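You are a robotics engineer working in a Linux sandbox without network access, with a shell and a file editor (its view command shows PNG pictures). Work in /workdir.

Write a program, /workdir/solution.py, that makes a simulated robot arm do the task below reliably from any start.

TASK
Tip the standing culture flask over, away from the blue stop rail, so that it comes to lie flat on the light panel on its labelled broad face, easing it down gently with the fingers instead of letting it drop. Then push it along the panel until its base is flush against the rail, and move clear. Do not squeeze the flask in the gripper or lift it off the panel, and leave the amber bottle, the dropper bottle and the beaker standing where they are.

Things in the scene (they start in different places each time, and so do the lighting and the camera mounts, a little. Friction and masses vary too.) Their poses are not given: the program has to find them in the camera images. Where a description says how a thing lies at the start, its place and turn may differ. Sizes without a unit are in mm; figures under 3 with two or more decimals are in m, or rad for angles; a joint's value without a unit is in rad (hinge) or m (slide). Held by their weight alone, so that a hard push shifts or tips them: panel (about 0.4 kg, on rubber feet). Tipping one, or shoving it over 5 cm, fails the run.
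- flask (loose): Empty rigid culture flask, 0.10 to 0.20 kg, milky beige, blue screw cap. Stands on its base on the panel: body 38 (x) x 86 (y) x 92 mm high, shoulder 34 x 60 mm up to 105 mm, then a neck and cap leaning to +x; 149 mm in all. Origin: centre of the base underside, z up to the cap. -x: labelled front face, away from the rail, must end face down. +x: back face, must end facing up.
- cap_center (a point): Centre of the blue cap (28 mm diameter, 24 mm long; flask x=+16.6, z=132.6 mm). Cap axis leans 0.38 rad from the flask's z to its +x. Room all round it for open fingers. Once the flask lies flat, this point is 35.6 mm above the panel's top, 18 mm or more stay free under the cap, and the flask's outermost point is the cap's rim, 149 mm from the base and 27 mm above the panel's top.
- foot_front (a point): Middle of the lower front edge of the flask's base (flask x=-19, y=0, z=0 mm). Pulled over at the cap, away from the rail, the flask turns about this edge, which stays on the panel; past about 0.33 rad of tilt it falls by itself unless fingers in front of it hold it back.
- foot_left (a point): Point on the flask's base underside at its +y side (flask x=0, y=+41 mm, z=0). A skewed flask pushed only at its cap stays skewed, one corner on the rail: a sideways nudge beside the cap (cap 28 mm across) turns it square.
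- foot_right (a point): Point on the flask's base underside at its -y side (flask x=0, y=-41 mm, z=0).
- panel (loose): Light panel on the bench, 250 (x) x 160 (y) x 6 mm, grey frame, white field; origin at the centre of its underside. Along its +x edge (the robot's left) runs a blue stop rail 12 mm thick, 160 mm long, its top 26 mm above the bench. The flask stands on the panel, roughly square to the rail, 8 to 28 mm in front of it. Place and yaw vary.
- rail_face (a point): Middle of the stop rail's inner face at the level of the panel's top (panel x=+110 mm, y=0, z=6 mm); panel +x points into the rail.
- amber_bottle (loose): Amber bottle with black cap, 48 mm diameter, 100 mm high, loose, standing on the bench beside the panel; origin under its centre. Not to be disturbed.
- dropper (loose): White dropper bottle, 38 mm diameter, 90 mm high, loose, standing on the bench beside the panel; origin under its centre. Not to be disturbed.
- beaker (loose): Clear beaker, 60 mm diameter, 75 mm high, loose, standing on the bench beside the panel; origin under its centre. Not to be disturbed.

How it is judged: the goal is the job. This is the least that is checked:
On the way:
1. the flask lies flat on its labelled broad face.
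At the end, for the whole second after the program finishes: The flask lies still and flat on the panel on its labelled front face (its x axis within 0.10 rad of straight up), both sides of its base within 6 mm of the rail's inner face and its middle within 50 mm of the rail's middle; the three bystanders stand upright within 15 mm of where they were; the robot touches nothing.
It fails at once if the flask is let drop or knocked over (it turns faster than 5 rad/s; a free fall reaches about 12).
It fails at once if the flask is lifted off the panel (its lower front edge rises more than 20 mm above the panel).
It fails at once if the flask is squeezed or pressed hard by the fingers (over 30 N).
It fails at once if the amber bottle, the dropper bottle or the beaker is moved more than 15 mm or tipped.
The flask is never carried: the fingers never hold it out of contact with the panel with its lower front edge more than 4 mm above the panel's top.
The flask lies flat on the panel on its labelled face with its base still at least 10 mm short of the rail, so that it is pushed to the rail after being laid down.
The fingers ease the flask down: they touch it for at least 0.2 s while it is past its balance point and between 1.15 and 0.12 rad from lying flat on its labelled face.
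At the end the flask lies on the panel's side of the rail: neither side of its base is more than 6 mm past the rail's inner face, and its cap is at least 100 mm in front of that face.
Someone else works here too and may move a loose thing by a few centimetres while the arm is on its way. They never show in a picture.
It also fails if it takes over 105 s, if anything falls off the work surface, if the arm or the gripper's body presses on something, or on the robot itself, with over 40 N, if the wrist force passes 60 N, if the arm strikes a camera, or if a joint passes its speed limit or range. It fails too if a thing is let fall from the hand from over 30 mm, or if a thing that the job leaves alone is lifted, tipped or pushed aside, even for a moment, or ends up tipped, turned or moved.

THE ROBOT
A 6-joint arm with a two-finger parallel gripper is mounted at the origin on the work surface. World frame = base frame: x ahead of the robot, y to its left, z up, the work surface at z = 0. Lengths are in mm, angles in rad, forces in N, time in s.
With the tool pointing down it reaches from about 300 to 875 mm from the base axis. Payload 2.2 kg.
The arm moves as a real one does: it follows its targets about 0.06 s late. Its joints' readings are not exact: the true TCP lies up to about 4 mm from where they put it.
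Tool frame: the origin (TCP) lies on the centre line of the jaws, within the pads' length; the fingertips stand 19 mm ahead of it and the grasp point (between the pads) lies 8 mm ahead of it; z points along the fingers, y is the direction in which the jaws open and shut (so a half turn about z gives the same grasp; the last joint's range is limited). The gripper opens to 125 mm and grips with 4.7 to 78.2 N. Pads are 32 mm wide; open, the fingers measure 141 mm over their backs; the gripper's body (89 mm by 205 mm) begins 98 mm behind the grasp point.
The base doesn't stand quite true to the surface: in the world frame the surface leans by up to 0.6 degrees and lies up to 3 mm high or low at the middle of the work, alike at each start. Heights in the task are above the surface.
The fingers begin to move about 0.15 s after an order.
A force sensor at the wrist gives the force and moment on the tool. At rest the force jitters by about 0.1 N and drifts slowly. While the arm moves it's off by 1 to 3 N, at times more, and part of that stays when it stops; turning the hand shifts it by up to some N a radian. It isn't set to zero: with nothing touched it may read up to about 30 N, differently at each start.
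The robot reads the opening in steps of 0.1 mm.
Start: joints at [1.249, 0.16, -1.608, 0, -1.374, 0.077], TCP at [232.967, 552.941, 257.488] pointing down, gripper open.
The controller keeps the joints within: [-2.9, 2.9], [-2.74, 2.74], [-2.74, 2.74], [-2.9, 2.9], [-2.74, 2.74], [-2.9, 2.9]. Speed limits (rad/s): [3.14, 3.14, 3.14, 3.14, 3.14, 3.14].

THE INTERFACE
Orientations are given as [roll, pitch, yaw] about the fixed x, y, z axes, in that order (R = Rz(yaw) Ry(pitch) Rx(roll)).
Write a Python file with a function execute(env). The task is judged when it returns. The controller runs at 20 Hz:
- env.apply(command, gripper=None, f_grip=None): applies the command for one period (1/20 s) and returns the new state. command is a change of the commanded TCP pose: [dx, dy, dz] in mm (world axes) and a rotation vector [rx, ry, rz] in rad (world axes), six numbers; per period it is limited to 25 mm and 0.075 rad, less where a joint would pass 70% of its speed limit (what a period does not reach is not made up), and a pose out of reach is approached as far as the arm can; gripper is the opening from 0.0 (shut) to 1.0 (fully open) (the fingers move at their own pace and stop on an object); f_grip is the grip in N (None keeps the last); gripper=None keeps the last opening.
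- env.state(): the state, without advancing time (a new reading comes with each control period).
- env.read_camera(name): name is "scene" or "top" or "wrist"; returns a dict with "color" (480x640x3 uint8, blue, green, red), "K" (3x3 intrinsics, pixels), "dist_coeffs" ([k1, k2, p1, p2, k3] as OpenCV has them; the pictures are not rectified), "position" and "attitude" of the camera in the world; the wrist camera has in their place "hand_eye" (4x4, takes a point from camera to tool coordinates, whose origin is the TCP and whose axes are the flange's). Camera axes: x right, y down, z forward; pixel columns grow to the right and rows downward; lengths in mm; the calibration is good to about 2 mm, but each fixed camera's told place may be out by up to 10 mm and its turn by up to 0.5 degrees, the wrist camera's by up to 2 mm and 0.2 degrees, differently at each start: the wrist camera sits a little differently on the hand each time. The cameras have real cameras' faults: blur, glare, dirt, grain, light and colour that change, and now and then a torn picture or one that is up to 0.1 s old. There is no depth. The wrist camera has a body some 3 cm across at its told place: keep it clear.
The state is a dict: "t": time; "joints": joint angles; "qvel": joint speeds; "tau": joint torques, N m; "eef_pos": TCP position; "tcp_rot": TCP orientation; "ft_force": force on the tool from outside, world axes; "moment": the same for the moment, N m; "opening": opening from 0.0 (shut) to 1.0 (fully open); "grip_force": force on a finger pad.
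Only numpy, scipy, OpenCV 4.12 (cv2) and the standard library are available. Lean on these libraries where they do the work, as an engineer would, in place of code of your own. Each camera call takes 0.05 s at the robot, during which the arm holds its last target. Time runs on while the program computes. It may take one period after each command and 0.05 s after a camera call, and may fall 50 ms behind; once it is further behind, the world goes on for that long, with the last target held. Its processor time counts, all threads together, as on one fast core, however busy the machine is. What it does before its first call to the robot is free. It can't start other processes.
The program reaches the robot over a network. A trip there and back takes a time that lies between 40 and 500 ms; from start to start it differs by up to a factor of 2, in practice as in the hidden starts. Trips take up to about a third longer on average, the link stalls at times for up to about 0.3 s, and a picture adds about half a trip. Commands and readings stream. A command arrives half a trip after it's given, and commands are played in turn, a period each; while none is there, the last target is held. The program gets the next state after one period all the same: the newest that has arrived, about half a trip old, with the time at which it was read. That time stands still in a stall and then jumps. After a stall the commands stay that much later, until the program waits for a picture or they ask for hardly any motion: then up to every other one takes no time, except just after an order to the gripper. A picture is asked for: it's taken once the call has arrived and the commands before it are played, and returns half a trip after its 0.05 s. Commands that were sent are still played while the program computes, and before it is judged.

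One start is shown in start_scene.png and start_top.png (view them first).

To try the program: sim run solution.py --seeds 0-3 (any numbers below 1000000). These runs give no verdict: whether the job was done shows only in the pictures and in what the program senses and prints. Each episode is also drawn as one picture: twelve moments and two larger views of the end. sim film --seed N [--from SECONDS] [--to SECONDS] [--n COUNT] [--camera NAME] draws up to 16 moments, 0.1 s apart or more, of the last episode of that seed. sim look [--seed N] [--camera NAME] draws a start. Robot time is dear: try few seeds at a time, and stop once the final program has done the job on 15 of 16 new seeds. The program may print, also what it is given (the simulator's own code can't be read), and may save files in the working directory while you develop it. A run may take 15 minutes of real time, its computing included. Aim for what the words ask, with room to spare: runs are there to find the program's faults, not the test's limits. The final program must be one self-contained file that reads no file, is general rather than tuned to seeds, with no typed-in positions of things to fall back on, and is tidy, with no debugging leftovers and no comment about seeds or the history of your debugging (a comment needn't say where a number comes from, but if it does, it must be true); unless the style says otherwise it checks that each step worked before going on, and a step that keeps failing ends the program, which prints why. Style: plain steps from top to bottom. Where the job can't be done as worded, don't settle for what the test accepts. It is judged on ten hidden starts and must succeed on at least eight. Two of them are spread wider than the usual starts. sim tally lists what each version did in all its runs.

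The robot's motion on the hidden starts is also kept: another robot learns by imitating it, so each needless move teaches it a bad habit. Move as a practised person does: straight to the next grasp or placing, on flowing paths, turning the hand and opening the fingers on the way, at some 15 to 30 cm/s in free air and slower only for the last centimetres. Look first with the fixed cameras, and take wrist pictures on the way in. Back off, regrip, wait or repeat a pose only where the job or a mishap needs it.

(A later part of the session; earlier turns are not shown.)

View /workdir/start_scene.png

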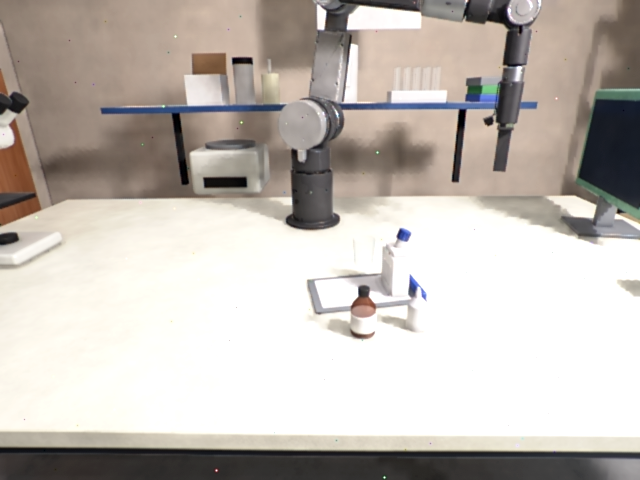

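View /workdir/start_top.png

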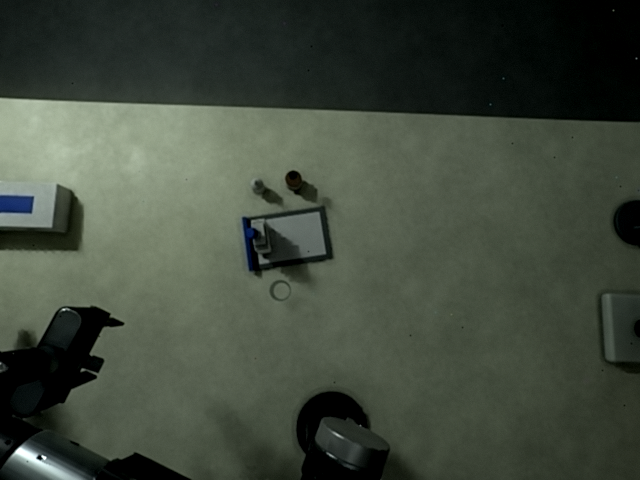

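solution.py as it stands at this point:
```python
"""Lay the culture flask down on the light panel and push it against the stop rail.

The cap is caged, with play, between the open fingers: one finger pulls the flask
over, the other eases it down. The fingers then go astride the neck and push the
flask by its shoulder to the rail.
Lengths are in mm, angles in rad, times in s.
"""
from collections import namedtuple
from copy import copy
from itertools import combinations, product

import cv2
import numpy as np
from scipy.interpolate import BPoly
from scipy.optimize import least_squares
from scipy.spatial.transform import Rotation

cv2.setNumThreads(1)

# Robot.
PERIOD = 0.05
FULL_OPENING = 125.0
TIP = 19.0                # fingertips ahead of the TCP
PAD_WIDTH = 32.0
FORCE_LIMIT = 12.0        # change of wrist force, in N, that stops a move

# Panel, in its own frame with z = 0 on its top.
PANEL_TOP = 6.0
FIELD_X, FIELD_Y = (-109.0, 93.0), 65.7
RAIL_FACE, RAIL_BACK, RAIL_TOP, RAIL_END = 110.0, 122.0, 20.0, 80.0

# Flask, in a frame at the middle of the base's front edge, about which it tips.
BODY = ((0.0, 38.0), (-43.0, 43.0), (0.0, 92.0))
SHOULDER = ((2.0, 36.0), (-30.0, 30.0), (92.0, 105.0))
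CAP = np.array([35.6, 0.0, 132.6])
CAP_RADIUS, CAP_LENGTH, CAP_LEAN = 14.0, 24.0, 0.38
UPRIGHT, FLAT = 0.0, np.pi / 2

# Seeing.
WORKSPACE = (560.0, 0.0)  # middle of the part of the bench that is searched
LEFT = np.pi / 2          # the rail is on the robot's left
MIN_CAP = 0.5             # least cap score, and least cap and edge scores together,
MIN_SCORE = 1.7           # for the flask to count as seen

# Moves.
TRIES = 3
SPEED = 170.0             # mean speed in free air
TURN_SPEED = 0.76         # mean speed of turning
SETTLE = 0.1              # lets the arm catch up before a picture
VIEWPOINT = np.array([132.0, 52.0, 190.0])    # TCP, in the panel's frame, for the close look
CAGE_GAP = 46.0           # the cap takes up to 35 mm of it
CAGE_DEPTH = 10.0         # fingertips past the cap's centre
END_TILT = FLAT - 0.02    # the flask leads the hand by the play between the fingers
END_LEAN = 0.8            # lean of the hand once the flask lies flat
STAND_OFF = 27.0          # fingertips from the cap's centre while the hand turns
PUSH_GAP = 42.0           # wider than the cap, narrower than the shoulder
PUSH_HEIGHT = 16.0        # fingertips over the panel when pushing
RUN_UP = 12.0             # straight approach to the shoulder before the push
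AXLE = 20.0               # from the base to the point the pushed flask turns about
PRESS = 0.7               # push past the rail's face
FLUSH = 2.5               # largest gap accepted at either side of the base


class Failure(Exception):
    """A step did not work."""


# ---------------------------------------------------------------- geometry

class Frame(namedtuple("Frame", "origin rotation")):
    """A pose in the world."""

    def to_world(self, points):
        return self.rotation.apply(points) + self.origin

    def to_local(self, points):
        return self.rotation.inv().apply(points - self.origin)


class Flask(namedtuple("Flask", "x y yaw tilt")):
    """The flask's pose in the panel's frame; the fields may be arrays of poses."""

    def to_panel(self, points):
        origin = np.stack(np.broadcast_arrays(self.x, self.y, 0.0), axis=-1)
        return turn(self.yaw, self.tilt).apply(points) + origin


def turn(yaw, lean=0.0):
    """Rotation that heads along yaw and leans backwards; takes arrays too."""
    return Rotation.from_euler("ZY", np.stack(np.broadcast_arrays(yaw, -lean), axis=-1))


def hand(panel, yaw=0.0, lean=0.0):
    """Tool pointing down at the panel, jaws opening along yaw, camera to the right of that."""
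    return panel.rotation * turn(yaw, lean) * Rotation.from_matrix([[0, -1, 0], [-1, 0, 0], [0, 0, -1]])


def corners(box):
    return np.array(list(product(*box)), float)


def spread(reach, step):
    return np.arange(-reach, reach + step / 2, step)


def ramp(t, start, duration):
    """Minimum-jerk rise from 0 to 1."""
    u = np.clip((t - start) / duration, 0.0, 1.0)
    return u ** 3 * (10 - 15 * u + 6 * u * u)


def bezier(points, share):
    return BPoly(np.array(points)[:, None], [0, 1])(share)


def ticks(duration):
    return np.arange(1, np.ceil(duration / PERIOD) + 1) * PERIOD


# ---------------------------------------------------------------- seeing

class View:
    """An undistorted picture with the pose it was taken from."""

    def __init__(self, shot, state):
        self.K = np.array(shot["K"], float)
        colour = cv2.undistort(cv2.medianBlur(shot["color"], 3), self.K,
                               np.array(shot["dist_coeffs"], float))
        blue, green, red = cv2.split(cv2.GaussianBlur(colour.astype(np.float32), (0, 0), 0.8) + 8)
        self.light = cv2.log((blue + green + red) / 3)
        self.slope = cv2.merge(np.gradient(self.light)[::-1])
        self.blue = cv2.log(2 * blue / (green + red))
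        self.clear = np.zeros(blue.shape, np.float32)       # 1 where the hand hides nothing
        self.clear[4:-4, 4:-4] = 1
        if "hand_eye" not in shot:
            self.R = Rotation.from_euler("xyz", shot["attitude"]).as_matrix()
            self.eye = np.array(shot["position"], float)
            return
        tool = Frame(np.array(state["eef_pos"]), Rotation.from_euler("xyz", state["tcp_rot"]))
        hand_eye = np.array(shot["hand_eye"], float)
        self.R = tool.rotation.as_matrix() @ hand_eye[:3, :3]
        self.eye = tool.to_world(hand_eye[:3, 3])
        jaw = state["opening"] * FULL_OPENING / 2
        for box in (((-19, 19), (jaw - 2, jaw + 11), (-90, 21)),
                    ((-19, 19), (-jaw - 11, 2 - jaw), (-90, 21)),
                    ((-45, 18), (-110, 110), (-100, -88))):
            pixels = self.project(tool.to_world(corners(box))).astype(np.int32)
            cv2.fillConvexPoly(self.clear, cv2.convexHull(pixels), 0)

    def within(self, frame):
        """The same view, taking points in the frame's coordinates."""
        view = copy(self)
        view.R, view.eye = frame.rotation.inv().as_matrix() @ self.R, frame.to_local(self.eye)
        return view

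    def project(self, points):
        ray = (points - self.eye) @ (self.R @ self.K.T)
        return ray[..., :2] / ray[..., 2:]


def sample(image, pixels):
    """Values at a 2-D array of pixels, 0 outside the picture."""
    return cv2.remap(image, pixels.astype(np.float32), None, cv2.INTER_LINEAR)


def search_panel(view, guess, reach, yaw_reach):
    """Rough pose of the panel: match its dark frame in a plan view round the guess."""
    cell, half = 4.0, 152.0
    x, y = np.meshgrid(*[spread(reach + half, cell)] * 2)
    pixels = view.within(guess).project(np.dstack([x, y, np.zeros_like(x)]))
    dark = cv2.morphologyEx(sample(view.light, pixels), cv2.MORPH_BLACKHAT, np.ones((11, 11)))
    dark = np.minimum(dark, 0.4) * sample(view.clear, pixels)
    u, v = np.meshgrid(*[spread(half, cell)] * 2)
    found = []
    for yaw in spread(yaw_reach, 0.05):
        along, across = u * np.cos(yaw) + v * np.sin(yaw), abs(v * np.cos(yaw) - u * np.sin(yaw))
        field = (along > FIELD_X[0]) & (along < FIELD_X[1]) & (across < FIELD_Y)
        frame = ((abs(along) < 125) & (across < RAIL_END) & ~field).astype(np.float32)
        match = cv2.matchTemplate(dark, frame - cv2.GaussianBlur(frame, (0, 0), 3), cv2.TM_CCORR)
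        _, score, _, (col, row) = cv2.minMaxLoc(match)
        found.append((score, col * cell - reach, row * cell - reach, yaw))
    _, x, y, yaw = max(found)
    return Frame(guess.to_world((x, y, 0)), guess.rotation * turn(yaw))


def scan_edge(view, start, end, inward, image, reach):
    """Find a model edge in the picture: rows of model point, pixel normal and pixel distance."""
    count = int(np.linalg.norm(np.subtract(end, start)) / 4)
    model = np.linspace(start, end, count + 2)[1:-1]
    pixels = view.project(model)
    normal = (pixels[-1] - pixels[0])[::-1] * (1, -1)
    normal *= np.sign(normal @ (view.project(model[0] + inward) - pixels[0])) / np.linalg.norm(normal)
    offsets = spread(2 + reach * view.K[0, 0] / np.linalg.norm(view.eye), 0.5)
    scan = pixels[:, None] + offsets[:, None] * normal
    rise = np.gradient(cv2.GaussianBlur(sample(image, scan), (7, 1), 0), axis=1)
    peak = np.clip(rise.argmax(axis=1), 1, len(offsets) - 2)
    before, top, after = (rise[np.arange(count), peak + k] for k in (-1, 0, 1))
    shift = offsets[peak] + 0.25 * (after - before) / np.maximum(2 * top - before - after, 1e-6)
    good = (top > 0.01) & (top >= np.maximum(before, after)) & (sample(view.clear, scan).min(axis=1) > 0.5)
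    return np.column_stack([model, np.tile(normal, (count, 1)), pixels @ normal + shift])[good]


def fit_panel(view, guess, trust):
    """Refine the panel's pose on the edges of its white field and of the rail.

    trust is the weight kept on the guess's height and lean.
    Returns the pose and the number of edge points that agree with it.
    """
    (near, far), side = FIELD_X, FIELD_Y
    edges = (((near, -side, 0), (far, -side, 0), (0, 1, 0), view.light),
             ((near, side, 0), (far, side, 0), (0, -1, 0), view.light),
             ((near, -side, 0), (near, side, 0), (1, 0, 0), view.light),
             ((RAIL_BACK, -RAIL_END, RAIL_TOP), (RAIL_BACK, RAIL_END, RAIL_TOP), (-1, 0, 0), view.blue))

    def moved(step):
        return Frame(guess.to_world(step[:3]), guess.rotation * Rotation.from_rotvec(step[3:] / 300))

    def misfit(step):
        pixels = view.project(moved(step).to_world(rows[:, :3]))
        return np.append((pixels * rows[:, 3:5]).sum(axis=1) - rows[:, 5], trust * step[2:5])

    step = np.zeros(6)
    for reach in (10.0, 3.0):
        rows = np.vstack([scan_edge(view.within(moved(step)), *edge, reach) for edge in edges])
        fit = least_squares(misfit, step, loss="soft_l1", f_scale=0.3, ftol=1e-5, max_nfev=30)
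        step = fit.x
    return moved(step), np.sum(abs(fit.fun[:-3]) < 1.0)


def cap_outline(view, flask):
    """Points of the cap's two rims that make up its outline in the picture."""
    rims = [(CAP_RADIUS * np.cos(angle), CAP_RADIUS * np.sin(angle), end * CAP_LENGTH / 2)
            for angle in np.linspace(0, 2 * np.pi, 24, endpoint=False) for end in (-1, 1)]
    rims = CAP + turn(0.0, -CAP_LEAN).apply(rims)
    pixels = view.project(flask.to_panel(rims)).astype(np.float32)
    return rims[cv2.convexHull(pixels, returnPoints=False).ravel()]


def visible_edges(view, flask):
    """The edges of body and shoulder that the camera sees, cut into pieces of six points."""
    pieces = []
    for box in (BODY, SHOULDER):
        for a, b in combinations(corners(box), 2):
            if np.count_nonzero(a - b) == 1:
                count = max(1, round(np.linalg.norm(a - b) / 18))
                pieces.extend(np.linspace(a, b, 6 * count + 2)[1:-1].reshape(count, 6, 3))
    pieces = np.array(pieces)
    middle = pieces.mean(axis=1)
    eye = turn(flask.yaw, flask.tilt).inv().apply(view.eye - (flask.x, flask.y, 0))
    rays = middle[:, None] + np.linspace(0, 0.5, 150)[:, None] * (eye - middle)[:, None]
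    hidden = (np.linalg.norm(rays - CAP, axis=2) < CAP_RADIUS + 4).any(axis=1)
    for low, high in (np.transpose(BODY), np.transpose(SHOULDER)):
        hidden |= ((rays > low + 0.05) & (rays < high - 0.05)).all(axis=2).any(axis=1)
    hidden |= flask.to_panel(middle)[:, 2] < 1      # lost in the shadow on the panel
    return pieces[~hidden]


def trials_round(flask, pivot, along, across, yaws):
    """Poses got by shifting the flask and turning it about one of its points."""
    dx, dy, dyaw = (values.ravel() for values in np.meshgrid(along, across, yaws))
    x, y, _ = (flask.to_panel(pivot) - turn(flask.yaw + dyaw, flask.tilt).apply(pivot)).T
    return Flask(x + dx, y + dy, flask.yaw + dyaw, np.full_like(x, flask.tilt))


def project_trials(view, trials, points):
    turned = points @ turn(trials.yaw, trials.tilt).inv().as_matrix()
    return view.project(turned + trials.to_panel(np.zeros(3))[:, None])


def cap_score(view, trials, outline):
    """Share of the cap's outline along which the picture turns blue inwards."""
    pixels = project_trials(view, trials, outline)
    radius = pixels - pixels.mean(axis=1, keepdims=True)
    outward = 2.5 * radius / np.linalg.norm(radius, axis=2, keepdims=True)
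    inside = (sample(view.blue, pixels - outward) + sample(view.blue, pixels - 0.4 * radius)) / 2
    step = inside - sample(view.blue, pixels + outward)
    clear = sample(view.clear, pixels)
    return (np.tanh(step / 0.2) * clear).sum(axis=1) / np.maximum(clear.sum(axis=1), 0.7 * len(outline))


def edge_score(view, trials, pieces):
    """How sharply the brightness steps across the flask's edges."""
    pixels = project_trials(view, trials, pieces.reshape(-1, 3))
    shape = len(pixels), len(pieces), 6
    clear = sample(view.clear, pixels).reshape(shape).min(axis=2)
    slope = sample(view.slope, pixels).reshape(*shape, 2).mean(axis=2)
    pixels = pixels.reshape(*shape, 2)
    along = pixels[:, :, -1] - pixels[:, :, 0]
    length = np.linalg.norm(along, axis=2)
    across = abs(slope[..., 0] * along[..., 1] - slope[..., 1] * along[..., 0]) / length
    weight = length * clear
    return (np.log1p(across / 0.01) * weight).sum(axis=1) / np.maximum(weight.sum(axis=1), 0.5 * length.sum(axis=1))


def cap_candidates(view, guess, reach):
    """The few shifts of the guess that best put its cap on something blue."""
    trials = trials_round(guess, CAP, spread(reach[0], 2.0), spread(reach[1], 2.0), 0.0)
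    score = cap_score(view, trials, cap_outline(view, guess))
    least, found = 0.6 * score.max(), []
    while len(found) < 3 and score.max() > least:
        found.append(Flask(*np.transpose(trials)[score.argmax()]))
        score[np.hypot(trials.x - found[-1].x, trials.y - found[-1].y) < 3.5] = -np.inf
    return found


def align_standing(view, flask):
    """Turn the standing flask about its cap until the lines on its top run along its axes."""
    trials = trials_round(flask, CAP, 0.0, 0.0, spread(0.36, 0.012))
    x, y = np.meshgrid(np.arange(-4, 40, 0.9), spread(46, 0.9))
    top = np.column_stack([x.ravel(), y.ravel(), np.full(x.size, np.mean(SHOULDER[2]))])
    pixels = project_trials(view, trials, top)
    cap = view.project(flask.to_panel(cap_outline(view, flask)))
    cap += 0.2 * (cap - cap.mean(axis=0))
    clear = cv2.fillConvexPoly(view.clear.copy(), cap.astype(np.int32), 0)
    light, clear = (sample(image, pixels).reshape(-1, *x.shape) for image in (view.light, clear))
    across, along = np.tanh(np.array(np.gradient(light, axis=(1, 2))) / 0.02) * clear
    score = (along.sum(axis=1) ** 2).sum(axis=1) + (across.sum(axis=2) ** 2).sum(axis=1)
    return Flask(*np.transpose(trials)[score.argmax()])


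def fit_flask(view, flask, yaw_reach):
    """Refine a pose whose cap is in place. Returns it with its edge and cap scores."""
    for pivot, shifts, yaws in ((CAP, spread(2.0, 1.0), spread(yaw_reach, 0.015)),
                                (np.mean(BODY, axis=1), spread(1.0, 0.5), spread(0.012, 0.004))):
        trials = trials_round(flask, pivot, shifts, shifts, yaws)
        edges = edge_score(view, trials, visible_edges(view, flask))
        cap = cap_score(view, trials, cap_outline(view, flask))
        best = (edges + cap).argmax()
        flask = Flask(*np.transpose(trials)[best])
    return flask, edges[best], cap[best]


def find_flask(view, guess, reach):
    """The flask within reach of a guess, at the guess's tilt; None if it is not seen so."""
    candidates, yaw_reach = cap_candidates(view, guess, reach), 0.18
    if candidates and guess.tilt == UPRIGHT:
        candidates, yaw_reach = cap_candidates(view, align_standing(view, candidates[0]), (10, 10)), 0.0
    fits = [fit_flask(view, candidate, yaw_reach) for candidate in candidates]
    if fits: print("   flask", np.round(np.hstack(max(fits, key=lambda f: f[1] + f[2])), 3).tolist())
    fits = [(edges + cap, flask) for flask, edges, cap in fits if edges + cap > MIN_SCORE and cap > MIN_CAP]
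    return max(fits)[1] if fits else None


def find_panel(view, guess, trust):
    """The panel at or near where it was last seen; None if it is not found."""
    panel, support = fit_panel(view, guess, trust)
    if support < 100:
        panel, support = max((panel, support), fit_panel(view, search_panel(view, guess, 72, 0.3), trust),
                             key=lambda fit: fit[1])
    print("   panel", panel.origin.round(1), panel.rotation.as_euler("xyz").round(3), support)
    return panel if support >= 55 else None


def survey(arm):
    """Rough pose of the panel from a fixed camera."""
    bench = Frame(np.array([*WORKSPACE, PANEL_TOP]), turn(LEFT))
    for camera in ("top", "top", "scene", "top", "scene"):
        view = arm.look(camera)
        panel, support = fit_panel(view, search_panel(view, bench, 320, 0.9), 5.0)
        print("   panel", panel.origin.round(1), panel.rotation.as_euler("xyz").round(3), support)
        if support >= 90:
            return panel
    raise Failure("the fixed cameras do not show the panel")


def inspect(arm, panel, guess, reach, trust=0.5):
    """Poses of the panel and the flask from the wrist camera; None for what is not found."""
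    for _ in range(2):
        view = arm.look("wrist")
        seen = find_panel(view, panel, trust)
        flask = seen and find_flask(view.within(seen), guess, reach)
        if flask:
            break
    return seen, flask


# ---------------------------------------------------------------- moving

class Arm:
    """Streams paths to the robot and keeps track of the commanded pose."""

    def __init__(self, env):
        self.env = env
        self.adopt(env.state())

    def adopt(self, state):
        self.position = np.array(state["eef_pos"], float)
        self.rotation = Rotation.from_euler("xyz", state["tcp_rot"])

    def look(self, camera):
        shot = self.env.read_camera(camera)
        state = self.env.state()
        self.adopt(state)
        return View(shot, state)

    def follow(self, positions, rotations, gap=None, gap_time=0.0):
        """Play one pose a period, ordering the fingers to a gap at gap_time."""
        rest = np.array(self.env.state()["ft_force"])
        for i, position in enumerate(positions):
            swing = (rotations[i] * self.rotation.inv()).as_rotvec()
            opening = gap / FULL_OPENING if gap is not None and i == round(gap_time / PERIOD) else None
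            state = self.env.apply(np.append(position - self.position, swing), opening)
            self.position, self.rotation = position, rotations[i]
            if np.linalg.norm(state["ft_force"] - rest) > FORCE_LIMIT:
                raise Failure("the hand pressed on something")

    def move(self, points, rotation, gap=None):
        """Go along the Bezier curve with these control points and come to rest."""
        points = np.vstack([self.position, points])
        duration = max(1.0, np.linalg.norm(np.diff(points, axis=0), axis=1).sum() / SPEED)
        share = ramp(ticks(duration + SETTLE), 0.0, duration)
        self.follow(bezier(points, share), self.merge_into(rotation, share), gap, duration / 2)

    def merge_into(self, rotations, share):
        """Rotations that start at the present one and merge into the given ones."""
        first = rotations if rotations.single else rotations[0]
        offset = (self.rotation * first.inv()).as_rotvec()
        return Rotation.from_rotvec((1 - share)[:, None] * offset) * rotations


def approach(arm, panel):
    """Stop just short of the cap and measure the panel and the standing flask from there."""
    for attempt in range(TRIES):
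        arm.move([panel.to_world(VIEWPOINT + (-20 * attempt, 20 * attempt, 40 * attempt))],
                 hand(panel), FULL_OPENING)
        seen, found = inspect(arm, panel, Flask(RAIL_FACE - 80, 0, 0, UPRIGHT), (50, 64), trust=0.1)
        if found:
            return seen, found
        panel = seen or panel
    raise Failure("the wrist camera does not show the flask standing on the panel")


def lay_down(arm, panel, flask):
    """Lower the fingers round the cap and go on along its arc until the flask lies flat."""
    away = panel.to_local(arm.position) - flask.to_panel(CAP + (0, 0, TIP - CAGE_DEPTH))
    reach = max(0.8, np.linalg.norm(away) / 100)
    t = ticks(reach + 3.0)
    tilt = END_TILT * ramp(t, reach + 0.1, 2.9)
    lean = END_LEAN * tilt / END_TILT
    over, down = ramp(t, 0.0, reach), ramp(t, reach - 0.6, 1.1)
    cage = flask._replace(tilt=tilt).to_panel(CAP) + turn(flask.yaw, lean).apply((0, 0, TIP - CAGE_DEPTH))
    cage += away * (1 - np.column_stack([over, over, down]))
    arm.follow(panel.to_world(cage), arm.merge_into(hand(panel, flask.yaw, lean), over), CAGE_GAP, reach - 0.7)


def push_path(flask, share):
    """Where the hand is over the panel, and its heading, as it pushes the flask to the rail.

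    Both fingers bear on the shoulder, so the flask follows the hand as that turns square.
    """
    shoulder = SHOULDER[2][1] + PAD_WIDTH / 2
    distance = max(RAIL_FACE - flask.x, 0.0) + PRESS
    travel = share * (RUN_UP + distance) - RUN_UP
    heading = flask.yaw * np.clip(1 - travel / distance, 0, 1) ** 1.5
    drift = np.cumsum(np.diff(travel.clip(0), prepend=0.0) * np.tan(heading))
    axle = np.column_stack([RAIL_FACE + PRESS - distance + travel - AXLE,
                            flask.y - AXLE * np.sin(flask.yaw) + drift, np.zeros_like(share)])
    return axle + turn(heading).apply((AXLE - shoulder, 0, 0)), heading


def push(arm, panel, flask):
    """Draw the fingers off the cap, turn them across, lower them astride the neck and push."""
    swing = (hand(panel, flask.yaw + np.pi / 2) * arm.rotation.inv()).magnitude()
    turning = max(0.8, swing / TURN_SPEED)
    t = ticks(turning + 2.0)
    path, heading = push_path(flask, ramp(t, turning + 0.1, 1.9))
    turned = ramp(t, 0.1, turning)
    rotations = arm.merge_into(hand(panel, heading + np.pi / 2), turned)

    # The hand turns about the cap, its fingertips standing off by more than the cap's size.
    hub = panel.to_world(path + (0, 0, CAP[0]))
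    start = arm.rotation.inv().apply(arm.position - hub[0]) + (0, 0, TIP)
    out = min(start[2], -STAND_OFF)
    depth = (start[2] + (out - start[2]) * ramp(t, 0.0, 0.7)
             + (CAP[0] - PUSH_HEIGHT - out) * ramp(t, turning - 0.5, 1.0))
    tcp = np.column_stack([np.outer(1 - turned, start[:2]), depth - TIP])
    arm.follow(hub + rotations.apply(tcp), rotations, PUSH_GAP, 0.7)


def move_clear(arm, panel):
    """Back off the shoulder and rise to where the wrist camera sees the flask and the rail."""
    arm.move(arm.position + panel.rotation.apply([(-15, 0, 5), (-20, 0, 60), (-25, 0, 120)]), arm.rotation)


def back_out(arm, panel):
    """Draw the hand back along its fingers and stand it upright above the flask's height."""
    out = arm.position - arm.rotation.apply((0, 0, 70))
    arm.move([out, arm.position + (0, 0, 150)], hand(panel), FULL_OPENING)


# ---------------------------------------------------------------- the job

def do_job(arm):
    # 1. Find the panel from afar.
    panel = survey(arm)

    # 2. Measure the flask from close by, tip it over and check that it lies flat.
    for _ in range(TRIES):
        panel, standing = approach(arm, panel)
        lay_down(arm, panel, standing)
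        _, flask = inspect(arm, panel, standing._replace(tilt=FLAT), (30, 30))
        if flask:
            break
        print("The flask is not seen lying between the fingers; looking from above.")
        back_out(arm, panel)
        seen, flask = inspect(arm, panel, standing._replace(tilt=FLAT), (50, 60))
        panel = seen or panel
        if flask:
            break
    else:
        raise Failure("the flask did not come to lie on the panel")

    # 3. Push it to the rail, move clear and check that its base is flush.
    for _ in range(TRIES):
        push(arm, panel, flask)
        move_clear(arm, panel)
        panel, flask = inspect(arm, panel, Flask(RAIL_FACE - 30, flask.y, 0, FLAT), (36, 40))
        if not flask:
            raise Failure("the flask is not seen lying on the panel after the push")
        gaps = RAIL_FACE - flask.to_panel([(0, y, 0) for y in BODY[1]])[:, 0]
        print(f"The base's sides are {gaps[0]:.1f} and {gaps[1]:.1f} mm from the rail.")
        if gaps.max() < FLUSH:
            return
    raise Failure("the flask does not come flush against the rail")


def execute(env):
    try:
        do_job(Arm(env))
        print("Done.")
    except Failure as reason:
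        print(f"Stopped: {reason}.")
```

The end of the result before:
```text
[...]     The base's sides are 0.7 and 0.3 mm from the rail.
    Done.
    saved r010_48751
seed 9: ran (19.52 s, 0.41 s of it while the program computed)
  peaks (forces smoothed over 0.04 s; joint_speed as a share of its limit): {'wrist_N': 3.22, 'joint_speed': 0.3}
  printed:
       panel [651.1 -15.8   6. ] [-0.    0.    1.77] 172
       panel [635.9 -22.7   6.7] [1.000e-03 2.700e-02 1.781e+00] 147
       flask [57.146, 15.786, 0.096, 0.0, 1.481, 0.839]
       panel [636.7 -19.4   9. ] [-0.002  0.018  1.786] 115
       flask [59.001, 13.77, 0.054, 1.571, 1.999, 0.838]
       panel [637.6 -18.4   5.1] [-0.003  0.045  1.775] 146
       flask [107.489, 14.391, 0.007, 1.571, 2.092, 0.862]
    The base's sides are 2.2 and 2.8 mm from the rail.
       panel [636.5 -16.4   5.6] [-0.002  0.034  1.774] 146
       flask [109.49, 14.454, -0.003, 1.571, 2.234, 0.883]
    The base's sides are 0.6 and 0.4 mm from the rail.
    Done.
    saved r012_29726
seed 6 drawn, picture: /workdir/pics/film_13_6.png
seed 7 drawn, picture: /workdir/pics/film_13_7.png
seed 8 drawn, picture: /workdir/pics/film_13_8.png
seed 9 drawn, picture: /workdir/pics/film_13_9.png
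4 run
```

```bash
cd /workdir; python3 - <<'E'
import pickle,glob,cv2,numpy as np
im=[]
for a in (9,11,10,12):
    D,L=pickle.load(open(glob.glob('/workdir/data/r%03d*'%a)[0],'rb'))
    im.append(np.hstack([D[i][1]['color'][0:380] for i in (1,2,3)]))
cv2.imwrite('/workdir/pics/w.png',np.vstack(im))
E
python3 dev/t1.py 9 11 10 12 >/dev/null
```

View /workdir/pics/w.png

View /workdir/pics/v.png

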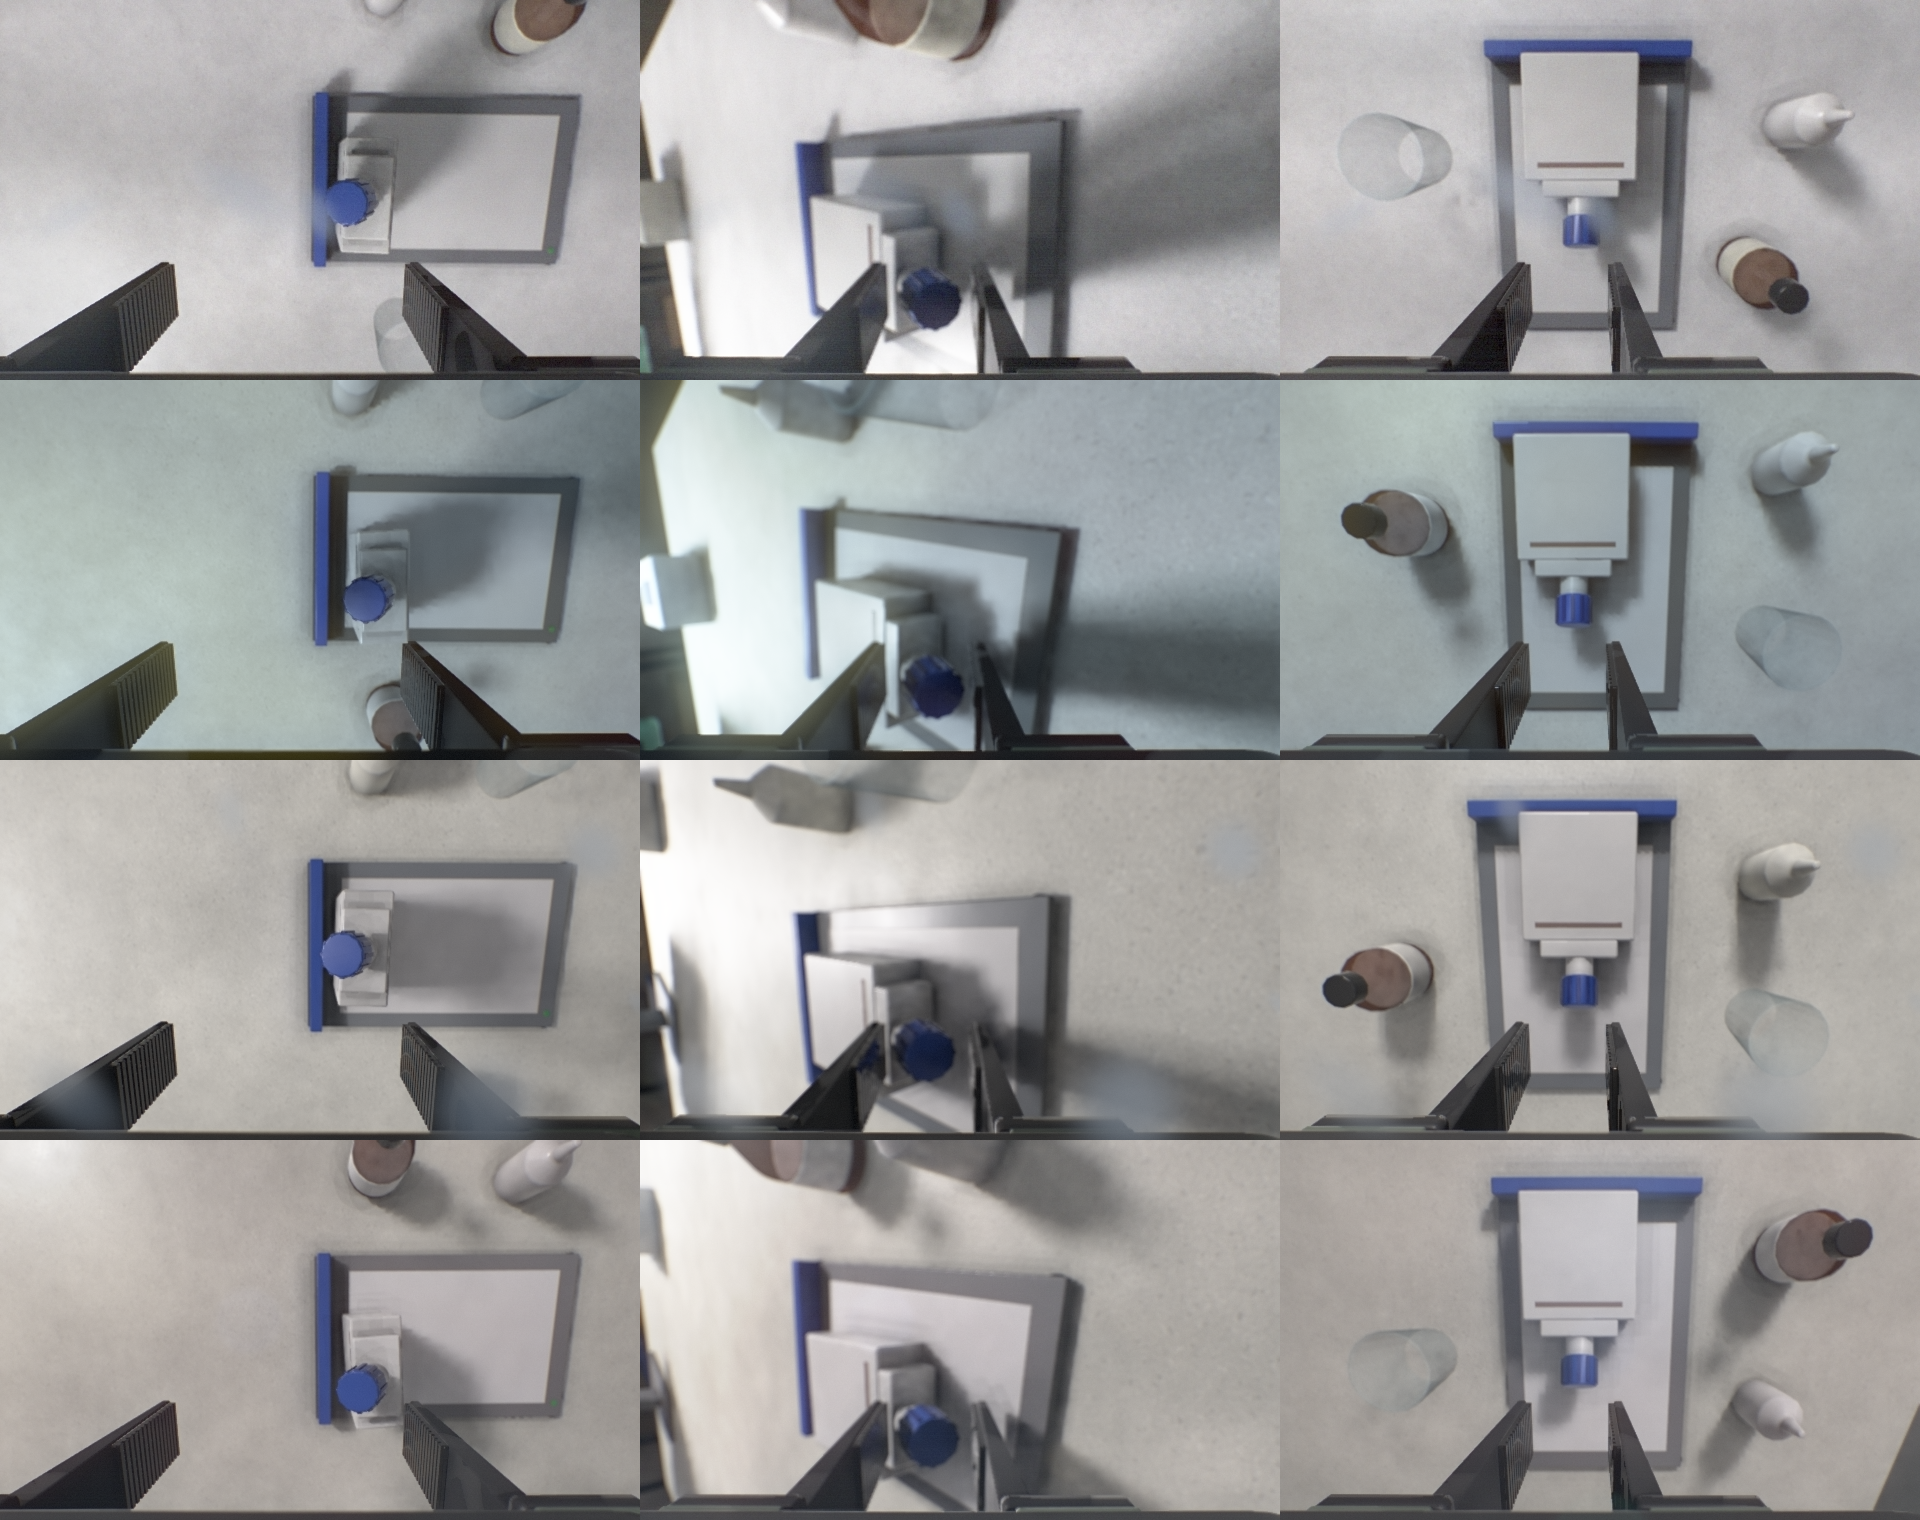

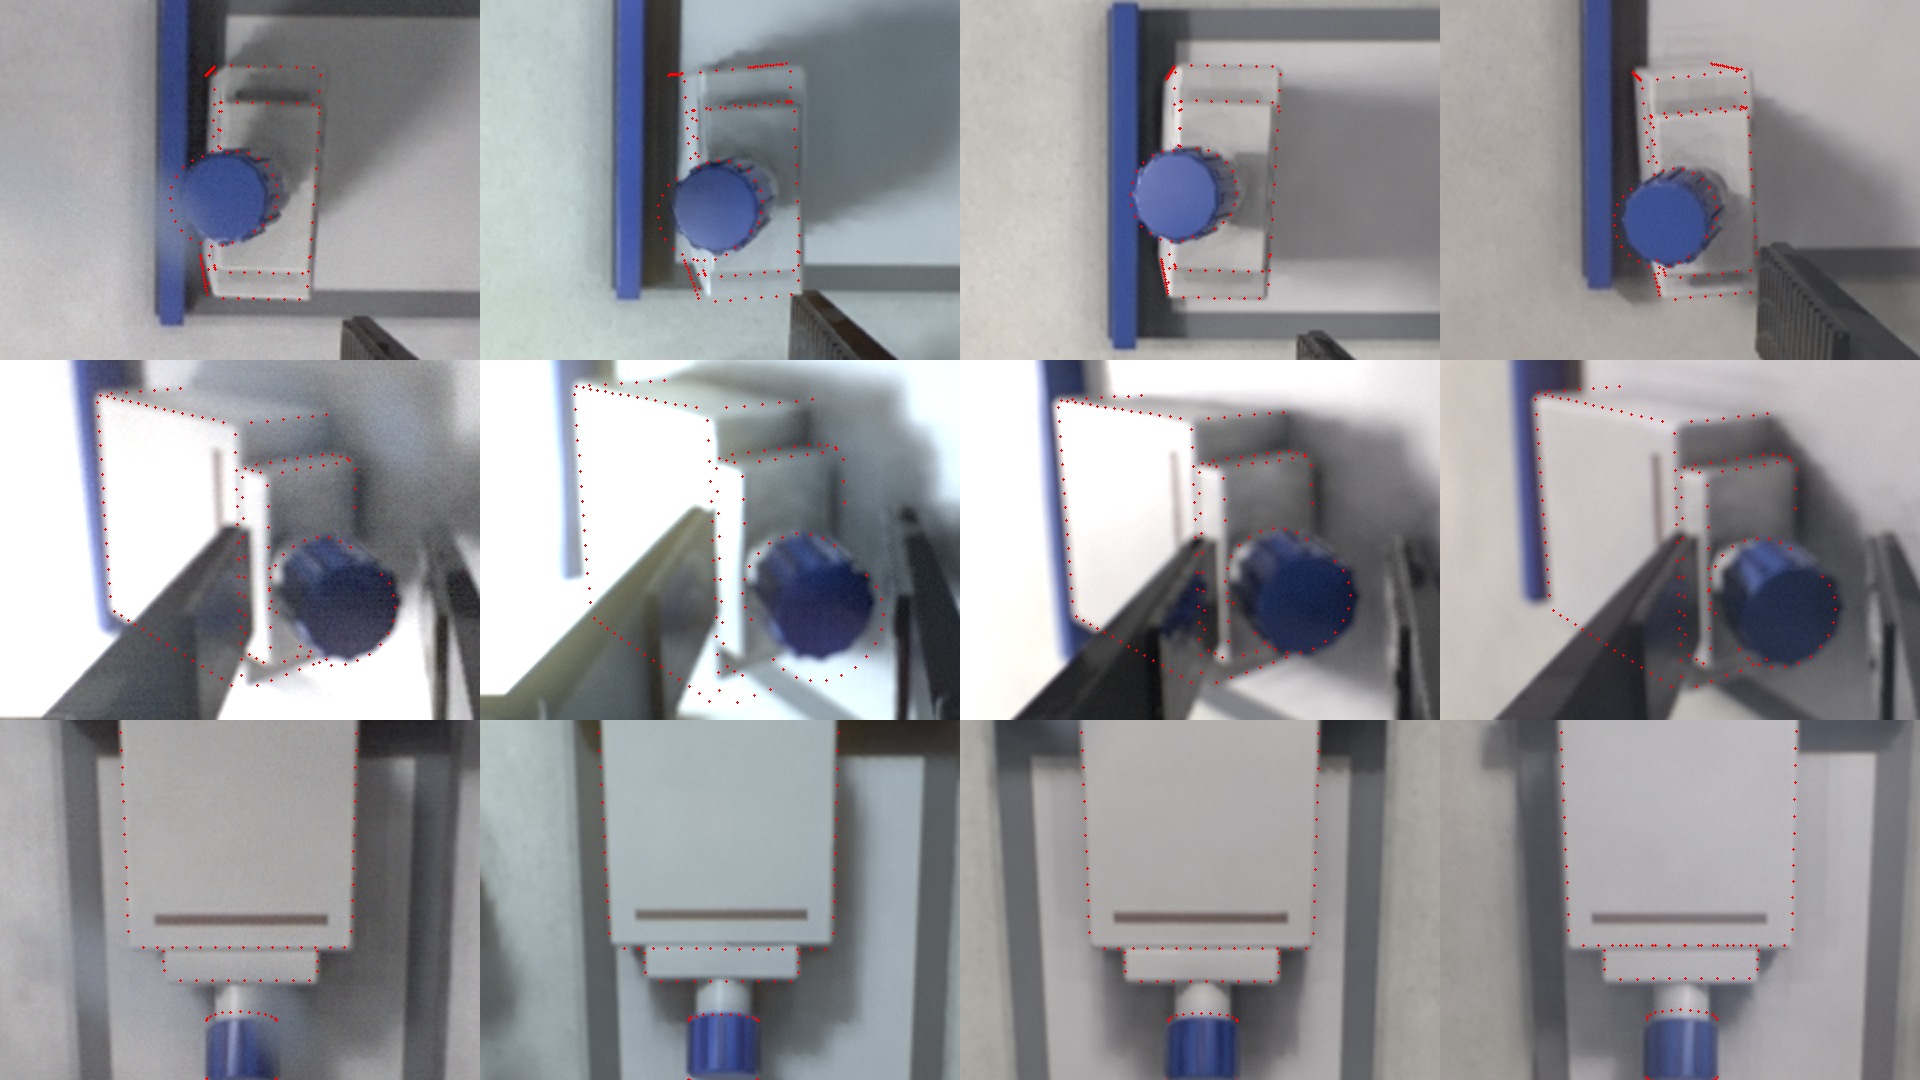

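```bash
cd /workdir; python3 - <<'E'
s=open('solution.py').read()
s=s.replace('''            pixels = self.project(tool.to_world(corners(box))).astype(np.int32)
            cv2.fillConvexPoly(self.clear, cv2.convexHull(pixels), 0)
''','''            self.hide(tool.to_world(corners(box)))

    def hide(self, points):
        """Mark what lies behind the convex hull of the points as not to be used."""
        hull = cv2.convexHull(self.project(points).astype(np.int32))
        self.clear = cv2.fillConvexPoly(self.clear.copy(), hull, 0)
''')
s=s.replace("# 1 where the hand hides nothing","# 1 where nothing is in the way")
a=s.index('    def misfit(step)'); b=s.index('def cap_outline')
s=s[:a]+'''    def offsets(step):
        pixels = view.project(moved(step).to_world(rows[:, :3]))
        return (pixels * rows[:, 3:5]).sum(axis=1) - rows[:, 5]

    def misfit(step):
        return np.append(0.3 * np.arcsinh(offsets(step) / 0.3), trust * step[2:5])     # outliers count little

    step = np.zeros(6)
    for reach in (10.0, 3.0):
        rows = np.vstack([scan_edge(view.within(moved(step)), *edge, reach) for edge in edges])
        step = least_squares(misfit, step, ftol=1e-4, max_nfev=25).x
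    return moved(step), np.sum(abs(offsets(step)) < 1.0)


'''+s[b:]
s=s.replace('''    """Points of the cap's two rims that make up its outline in the picture."""
''','''    """Points of the cap's rims that outline it; standing, only its top shows truly blue."""
    ends = (1,) if flask.tilt == UPRIGHT else (-1, 1)
''').replace("for end in (-1, 1)]","for end in ends]")
s=s.replace('''    cap = view.project(flask.to_panel(cap_outline(view, flask)))
    cap += 0.2 * (cap - cap.mean(axis=0))
    clear = cv2.fillConvexPoly(view.clear.copy(), cap.astype(np.int32), 0)
    light, clear = (sample(image, pixels).reshape(-1, *x.shape) for image in (view.light, clear))
''','''    view = copy(view)
    view.hide(flask.to_panel(CAP + corners(((-19, 19), (-17, 17), (0,)))))
    light, clear = (sample(image, pixels).reshape(-1, *x.shape) for image in (view.light, view.clear))
''')
s=s.replace('''def find_panel(view, guess, trust):
    """The panel at or near where it was last seen; None if it is not found."""
''','''def find_panel(view, guess, flask, trust):
    """The panel at or near where it was last seen; None if it is not found.

    The flask is masked out first: its sides look like the edges of the field.
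    """
    view = copy(view)
    for rough in cap_candidates(view.within(guess), flask, (80, 80))[:1]:
        view.hide(guess.to_world(rough.to_panel(corners(((-4, 42), (-49, 49), (-4, 105))))))
''')
s=s.replace("find_panel(view, panel, trust)","find_panel(view, panel, guess, trust)").replace("trust=0.5","trust=1.0").replace("trust=0.1","trust=0.3")
s=s.replace("support < 100","support < 85").replace("support >= 55","support >= 50")
open('solution.py','w').write(s)
E
sed -i 's/(50, 64),.1/(50, 64),.3/' dev/t1.py; python3 dev/t1.py 1 2 3 4 5 6 7 8 9 11 10 12
```

View /workdir/pics/v.png

```text
run 1 5
   panel [500.1  34.1   6. ] [-0.     0.     1.913] 172
   panel [502.  17.   7.] [-0.001  0.007  1.912] 135
   flask [51.501, -3.801, 0.0, 0.0, 1.651, 0.768]
   t 0.21
   panel [502.3  22.    7.8] [-0.002  0.005  1.914] 73
   flask [54.422, -3.83, -0.042, 1.571, 1.997, 0.97]
   cap in tool [-3.646 -6.836 14.497]
   panel [497.8  20.3   5.4] [-0.     0.008  1.91 ] 98
   flask [107.348, -5.162, -0.053, 1.571, 1.772, 0.974]
run 2 5
   panel [618.8 -73.7   6. ] [-0.     0.     1.271] 136
   panel [599.9 -75.8   7.5] [-0.002  0.004  1.266] 133
   flask [49.079, 5.862, -0.072, 0.0, 0.701, 0.514]
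   panel [603.4 -68.5   6.2] [-0.003  0.007  1.272] 91
   flask [29.282, 77.041, -0.36, 0.0, 0.147, 0.294]
   t 0.36
ERR AttributeError("'NoneType' object has no attribute 'to_panel'")
run 3 5
   panel [618.8 -73.7   6. ] [-0.     0.     1.271] 136
   panel [600.1 -76.5   7.3] [-0.004  0.009  1.266] 133
   flask [56.079, 10.362, -0.072, 0.0, 1.612, 0.948]
   t 0.23
   panel [603.5 -69.5   7.3] [-0.003  0.011  1.27 ] 87
   flask [57.437, 11.563, -0.083, 1.571, 1.967, 0.793]
   cap in tool [-0.414 -5.684 16.439]
   panel [601.2 -74.1   5.6] [-0.003  0.011  1.266] 107
   flask [107.261, 19.514, 0.06, 1.571, 2.12, 0.889]
run 4 8
   panel [585.7   9.5   6. ] [-0.    -0.     1.252] 163
   panel [590.8   8.5   7.3] [-0.005  0.008  1.263] 117
   flask [56.041, -4.292, -0.048, 0.0, 1.565, 0.959]
   t 0.19
   panel [592.9  15.2   6.5] [-0.004  0.01   1.266] 73
   flask [59.022, -3.159, -0.056, 1.571, 2.141, 0.907]
   cap in tool [-3.863 -5.986 16.875]
   panel [591.    8.6   7.3] [-0.005  0.009  1.261] 127
   flask [55.75, -4.294, -0.064, 1.571, 1.654, 0.957]
   false standing:
   flask [73.577, 22.667, 0.06, 0.0, 0.77, 0.359]
run 5 10
   panel [483.6  43.8   6. ] [-0.    -0.     1.635] 172
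   panel [478.2  48.3   7.8] [-0.001  0.008  1.636] 140
   flask [49.087, -1.015, -0.068, 0.0, 1.463, 0.899]
   t 0.18
   panel [478.7  54.3   6.6] [-0.     0.011  1.64 ] 64
   flask [50.11, -1.648, -0.06, 1.571, 2.312, 0.896]
   cap in tool [ 2.766 -2.467 14.806]
   panel [478.5  48.5   7.6] [-0.     0.009  1.634] 130
   flask [47.42, -0.177, -0.042, 1.571, 1.442, 0.965]
   false standing:
   flask [71.65, 18.739, 0.088, 0.0, 0.828, 0.389]
run 6 13
   panel [478.7 112.6   6. ] [-0.    -0.     1.407] 171
   panel [477.2 111.    7.1] [-0.005  0.012  1.412] 142
   flask [47.579, -3.638, -0.072, 0.0, 1.324, 0.973]
   t 0.18
   panel [478.6 116.6   5.8] [-0.005  0.015  1.413] 103
   flask [48.733, -3.601, -0.102, 1.571, 2.084, 0.95]
   cap in tool [ 6.012 -1.048 14.08 ]
   panel [477.5 110.7   6.6] [-0.005  0.012  1.411] 130
   flask [45.609, -3.426, -0.108, 1.571, 1.697, 0.982]
   false standing:
   flask [70.11, 19.712, 0.084, 0.0, 0.821, 0.47]
run 7 4
   panel [478.7 112.6   6. ] [-0.    -0.     1.407] 171
   panel [477.6 110.6   6.7] [-0.003  0.009  1.41 ] 132
   flask [46.608, -3.24, -0.072, 0.0, 1.315, 0.984]
   t 0.16
   panel [478.7 117.2   5.3] [-0.003  0.013  1.415] 100
   flask [50.28, -4.52, -0.098, 1.571, 2.098, 0.939]
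   cap in tool [-2.267 -6.639 18.49 ]
   panel [477.5 113.6   4.5] [-0.003  0.008  1.412] 113
   flask [109.0, -5.204, -0.004, 1.571, 2.553, 0.97]
run 8 5
   panel [585.7   9.5   6. ] [-0.    -0.     1.252] 163
   panel [590.9   8.5   6.8] [-0.004  0.008  1.261] 136
   flask [56.045, -4.216, -0.052, 0.0, 1.829, 0.654]
   t 0.14
   panel [590.8   8.4   6.6] [-0.004  0.008  1.26 ] 133
   flask [27.221, -30.2, 0.005, 1.571, 0.904, 0.197]
   panel [593.   15.4   6.2] [-0.003  0.009  1.266] 74
   flask [58.95, -3.334, -0.059, 1.571, 2.13, 0.905]
   cap in tool [-2.671 -6.547 17.537]
   panel [591.5   9.6   5.3] [-0.004  0.007  1.261] 111
   flask [109.0, -2.834, 0.0, 1.571, 2.531, 0.971]
run 9 4
   panel [559.7  37.4   6. ] [-0.    -0.     1.488] 172
   panel [557.7  38.1   7.9] [-0.003  0.019  1.48 ] 144
   flask [60.017, 6.082, -0.036, 0.0, 1.754, 0.838]
   t 0.18
   panel [558.3  41.5   9. ] [-0.003  0.016  1.485] 82
   flask [63.529, 6.95, -0.028, 1.571, 1.97, 0.7]
   cap in tool [-3.633 -0.576 12.831]
   panel [559.4  39.5   6.3] [-0.003  0.018  1.479] 95
   flask [109.5, 5.95, 0.0, 1.571, 2.319, 0.782]
run 11 4
   panel [559.8 187.4   6. ] [-0.     0.     1.374] 144
   panel [557.8 186.8   8.1] [-0.006  0.011  1.371] 152
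   flask [50.684, 12.389, 0.096, 0.0, 1.351, 0.895]
   t 0.18
   panel [557.6 192.3   7.6] [-0.006  0.012  1.378] 105
   flask [52.529, 14.557, 0.058, 1.571, 2.135, 0.789]
   cap in tool [-8.578  1.115 13.073]
   panel [558.1 186.9   5.6] [-0.005  0.01   1.369] 92
   flask [109.0, 17.741, 0.004, 1.571, 2.677, 0.965]
run 10 4
   panel [494.8 -13.6   6. ] [-0.     0.     1.786] 172
   panel [489.5 -11.3   6.5] [-0.     0.015  1.788] 133
   flask [59.034, -3.944, -0.04, 0.0, 1.492, 0.522]
   t 0.21
   panel [489.   -5.6   6. ] [0.001 0.015 1.802] 37
   panel [491.   -9.9   5.2] [0.    0.013 1.788] 106
   flask [39.109, -17.904, -0.013, 1.571, 1.099, 0.113]
ERR AttributeError("'NoneType' object has no attribute 'to_panel'")
run 12 5
   panel [651.2 -15.8   6. ] [-0.     0.     1.769] 171
   panel [635.8 -22.6   7.9] [-0.002  0.016  1.782] 145
   flask [58.61, 14.712, 0.084, 0.0, 1.473, 0.749]
   t 0.19
   panel [636.5 -18.8   8.4] [-0.003  0.015  1.785] 85
   flask [59.452, 13.808, 0.051, 1.571, 2.111, 0.836]
   cap in tool [-2.179 -1.886 13.766]
   panel [637.5 -19.3   6.5] [-0.002  0.016  1.78 ] 96
   flask [108.99, 13.745, 0.003, 1.571, 2.25, 0.882]
```

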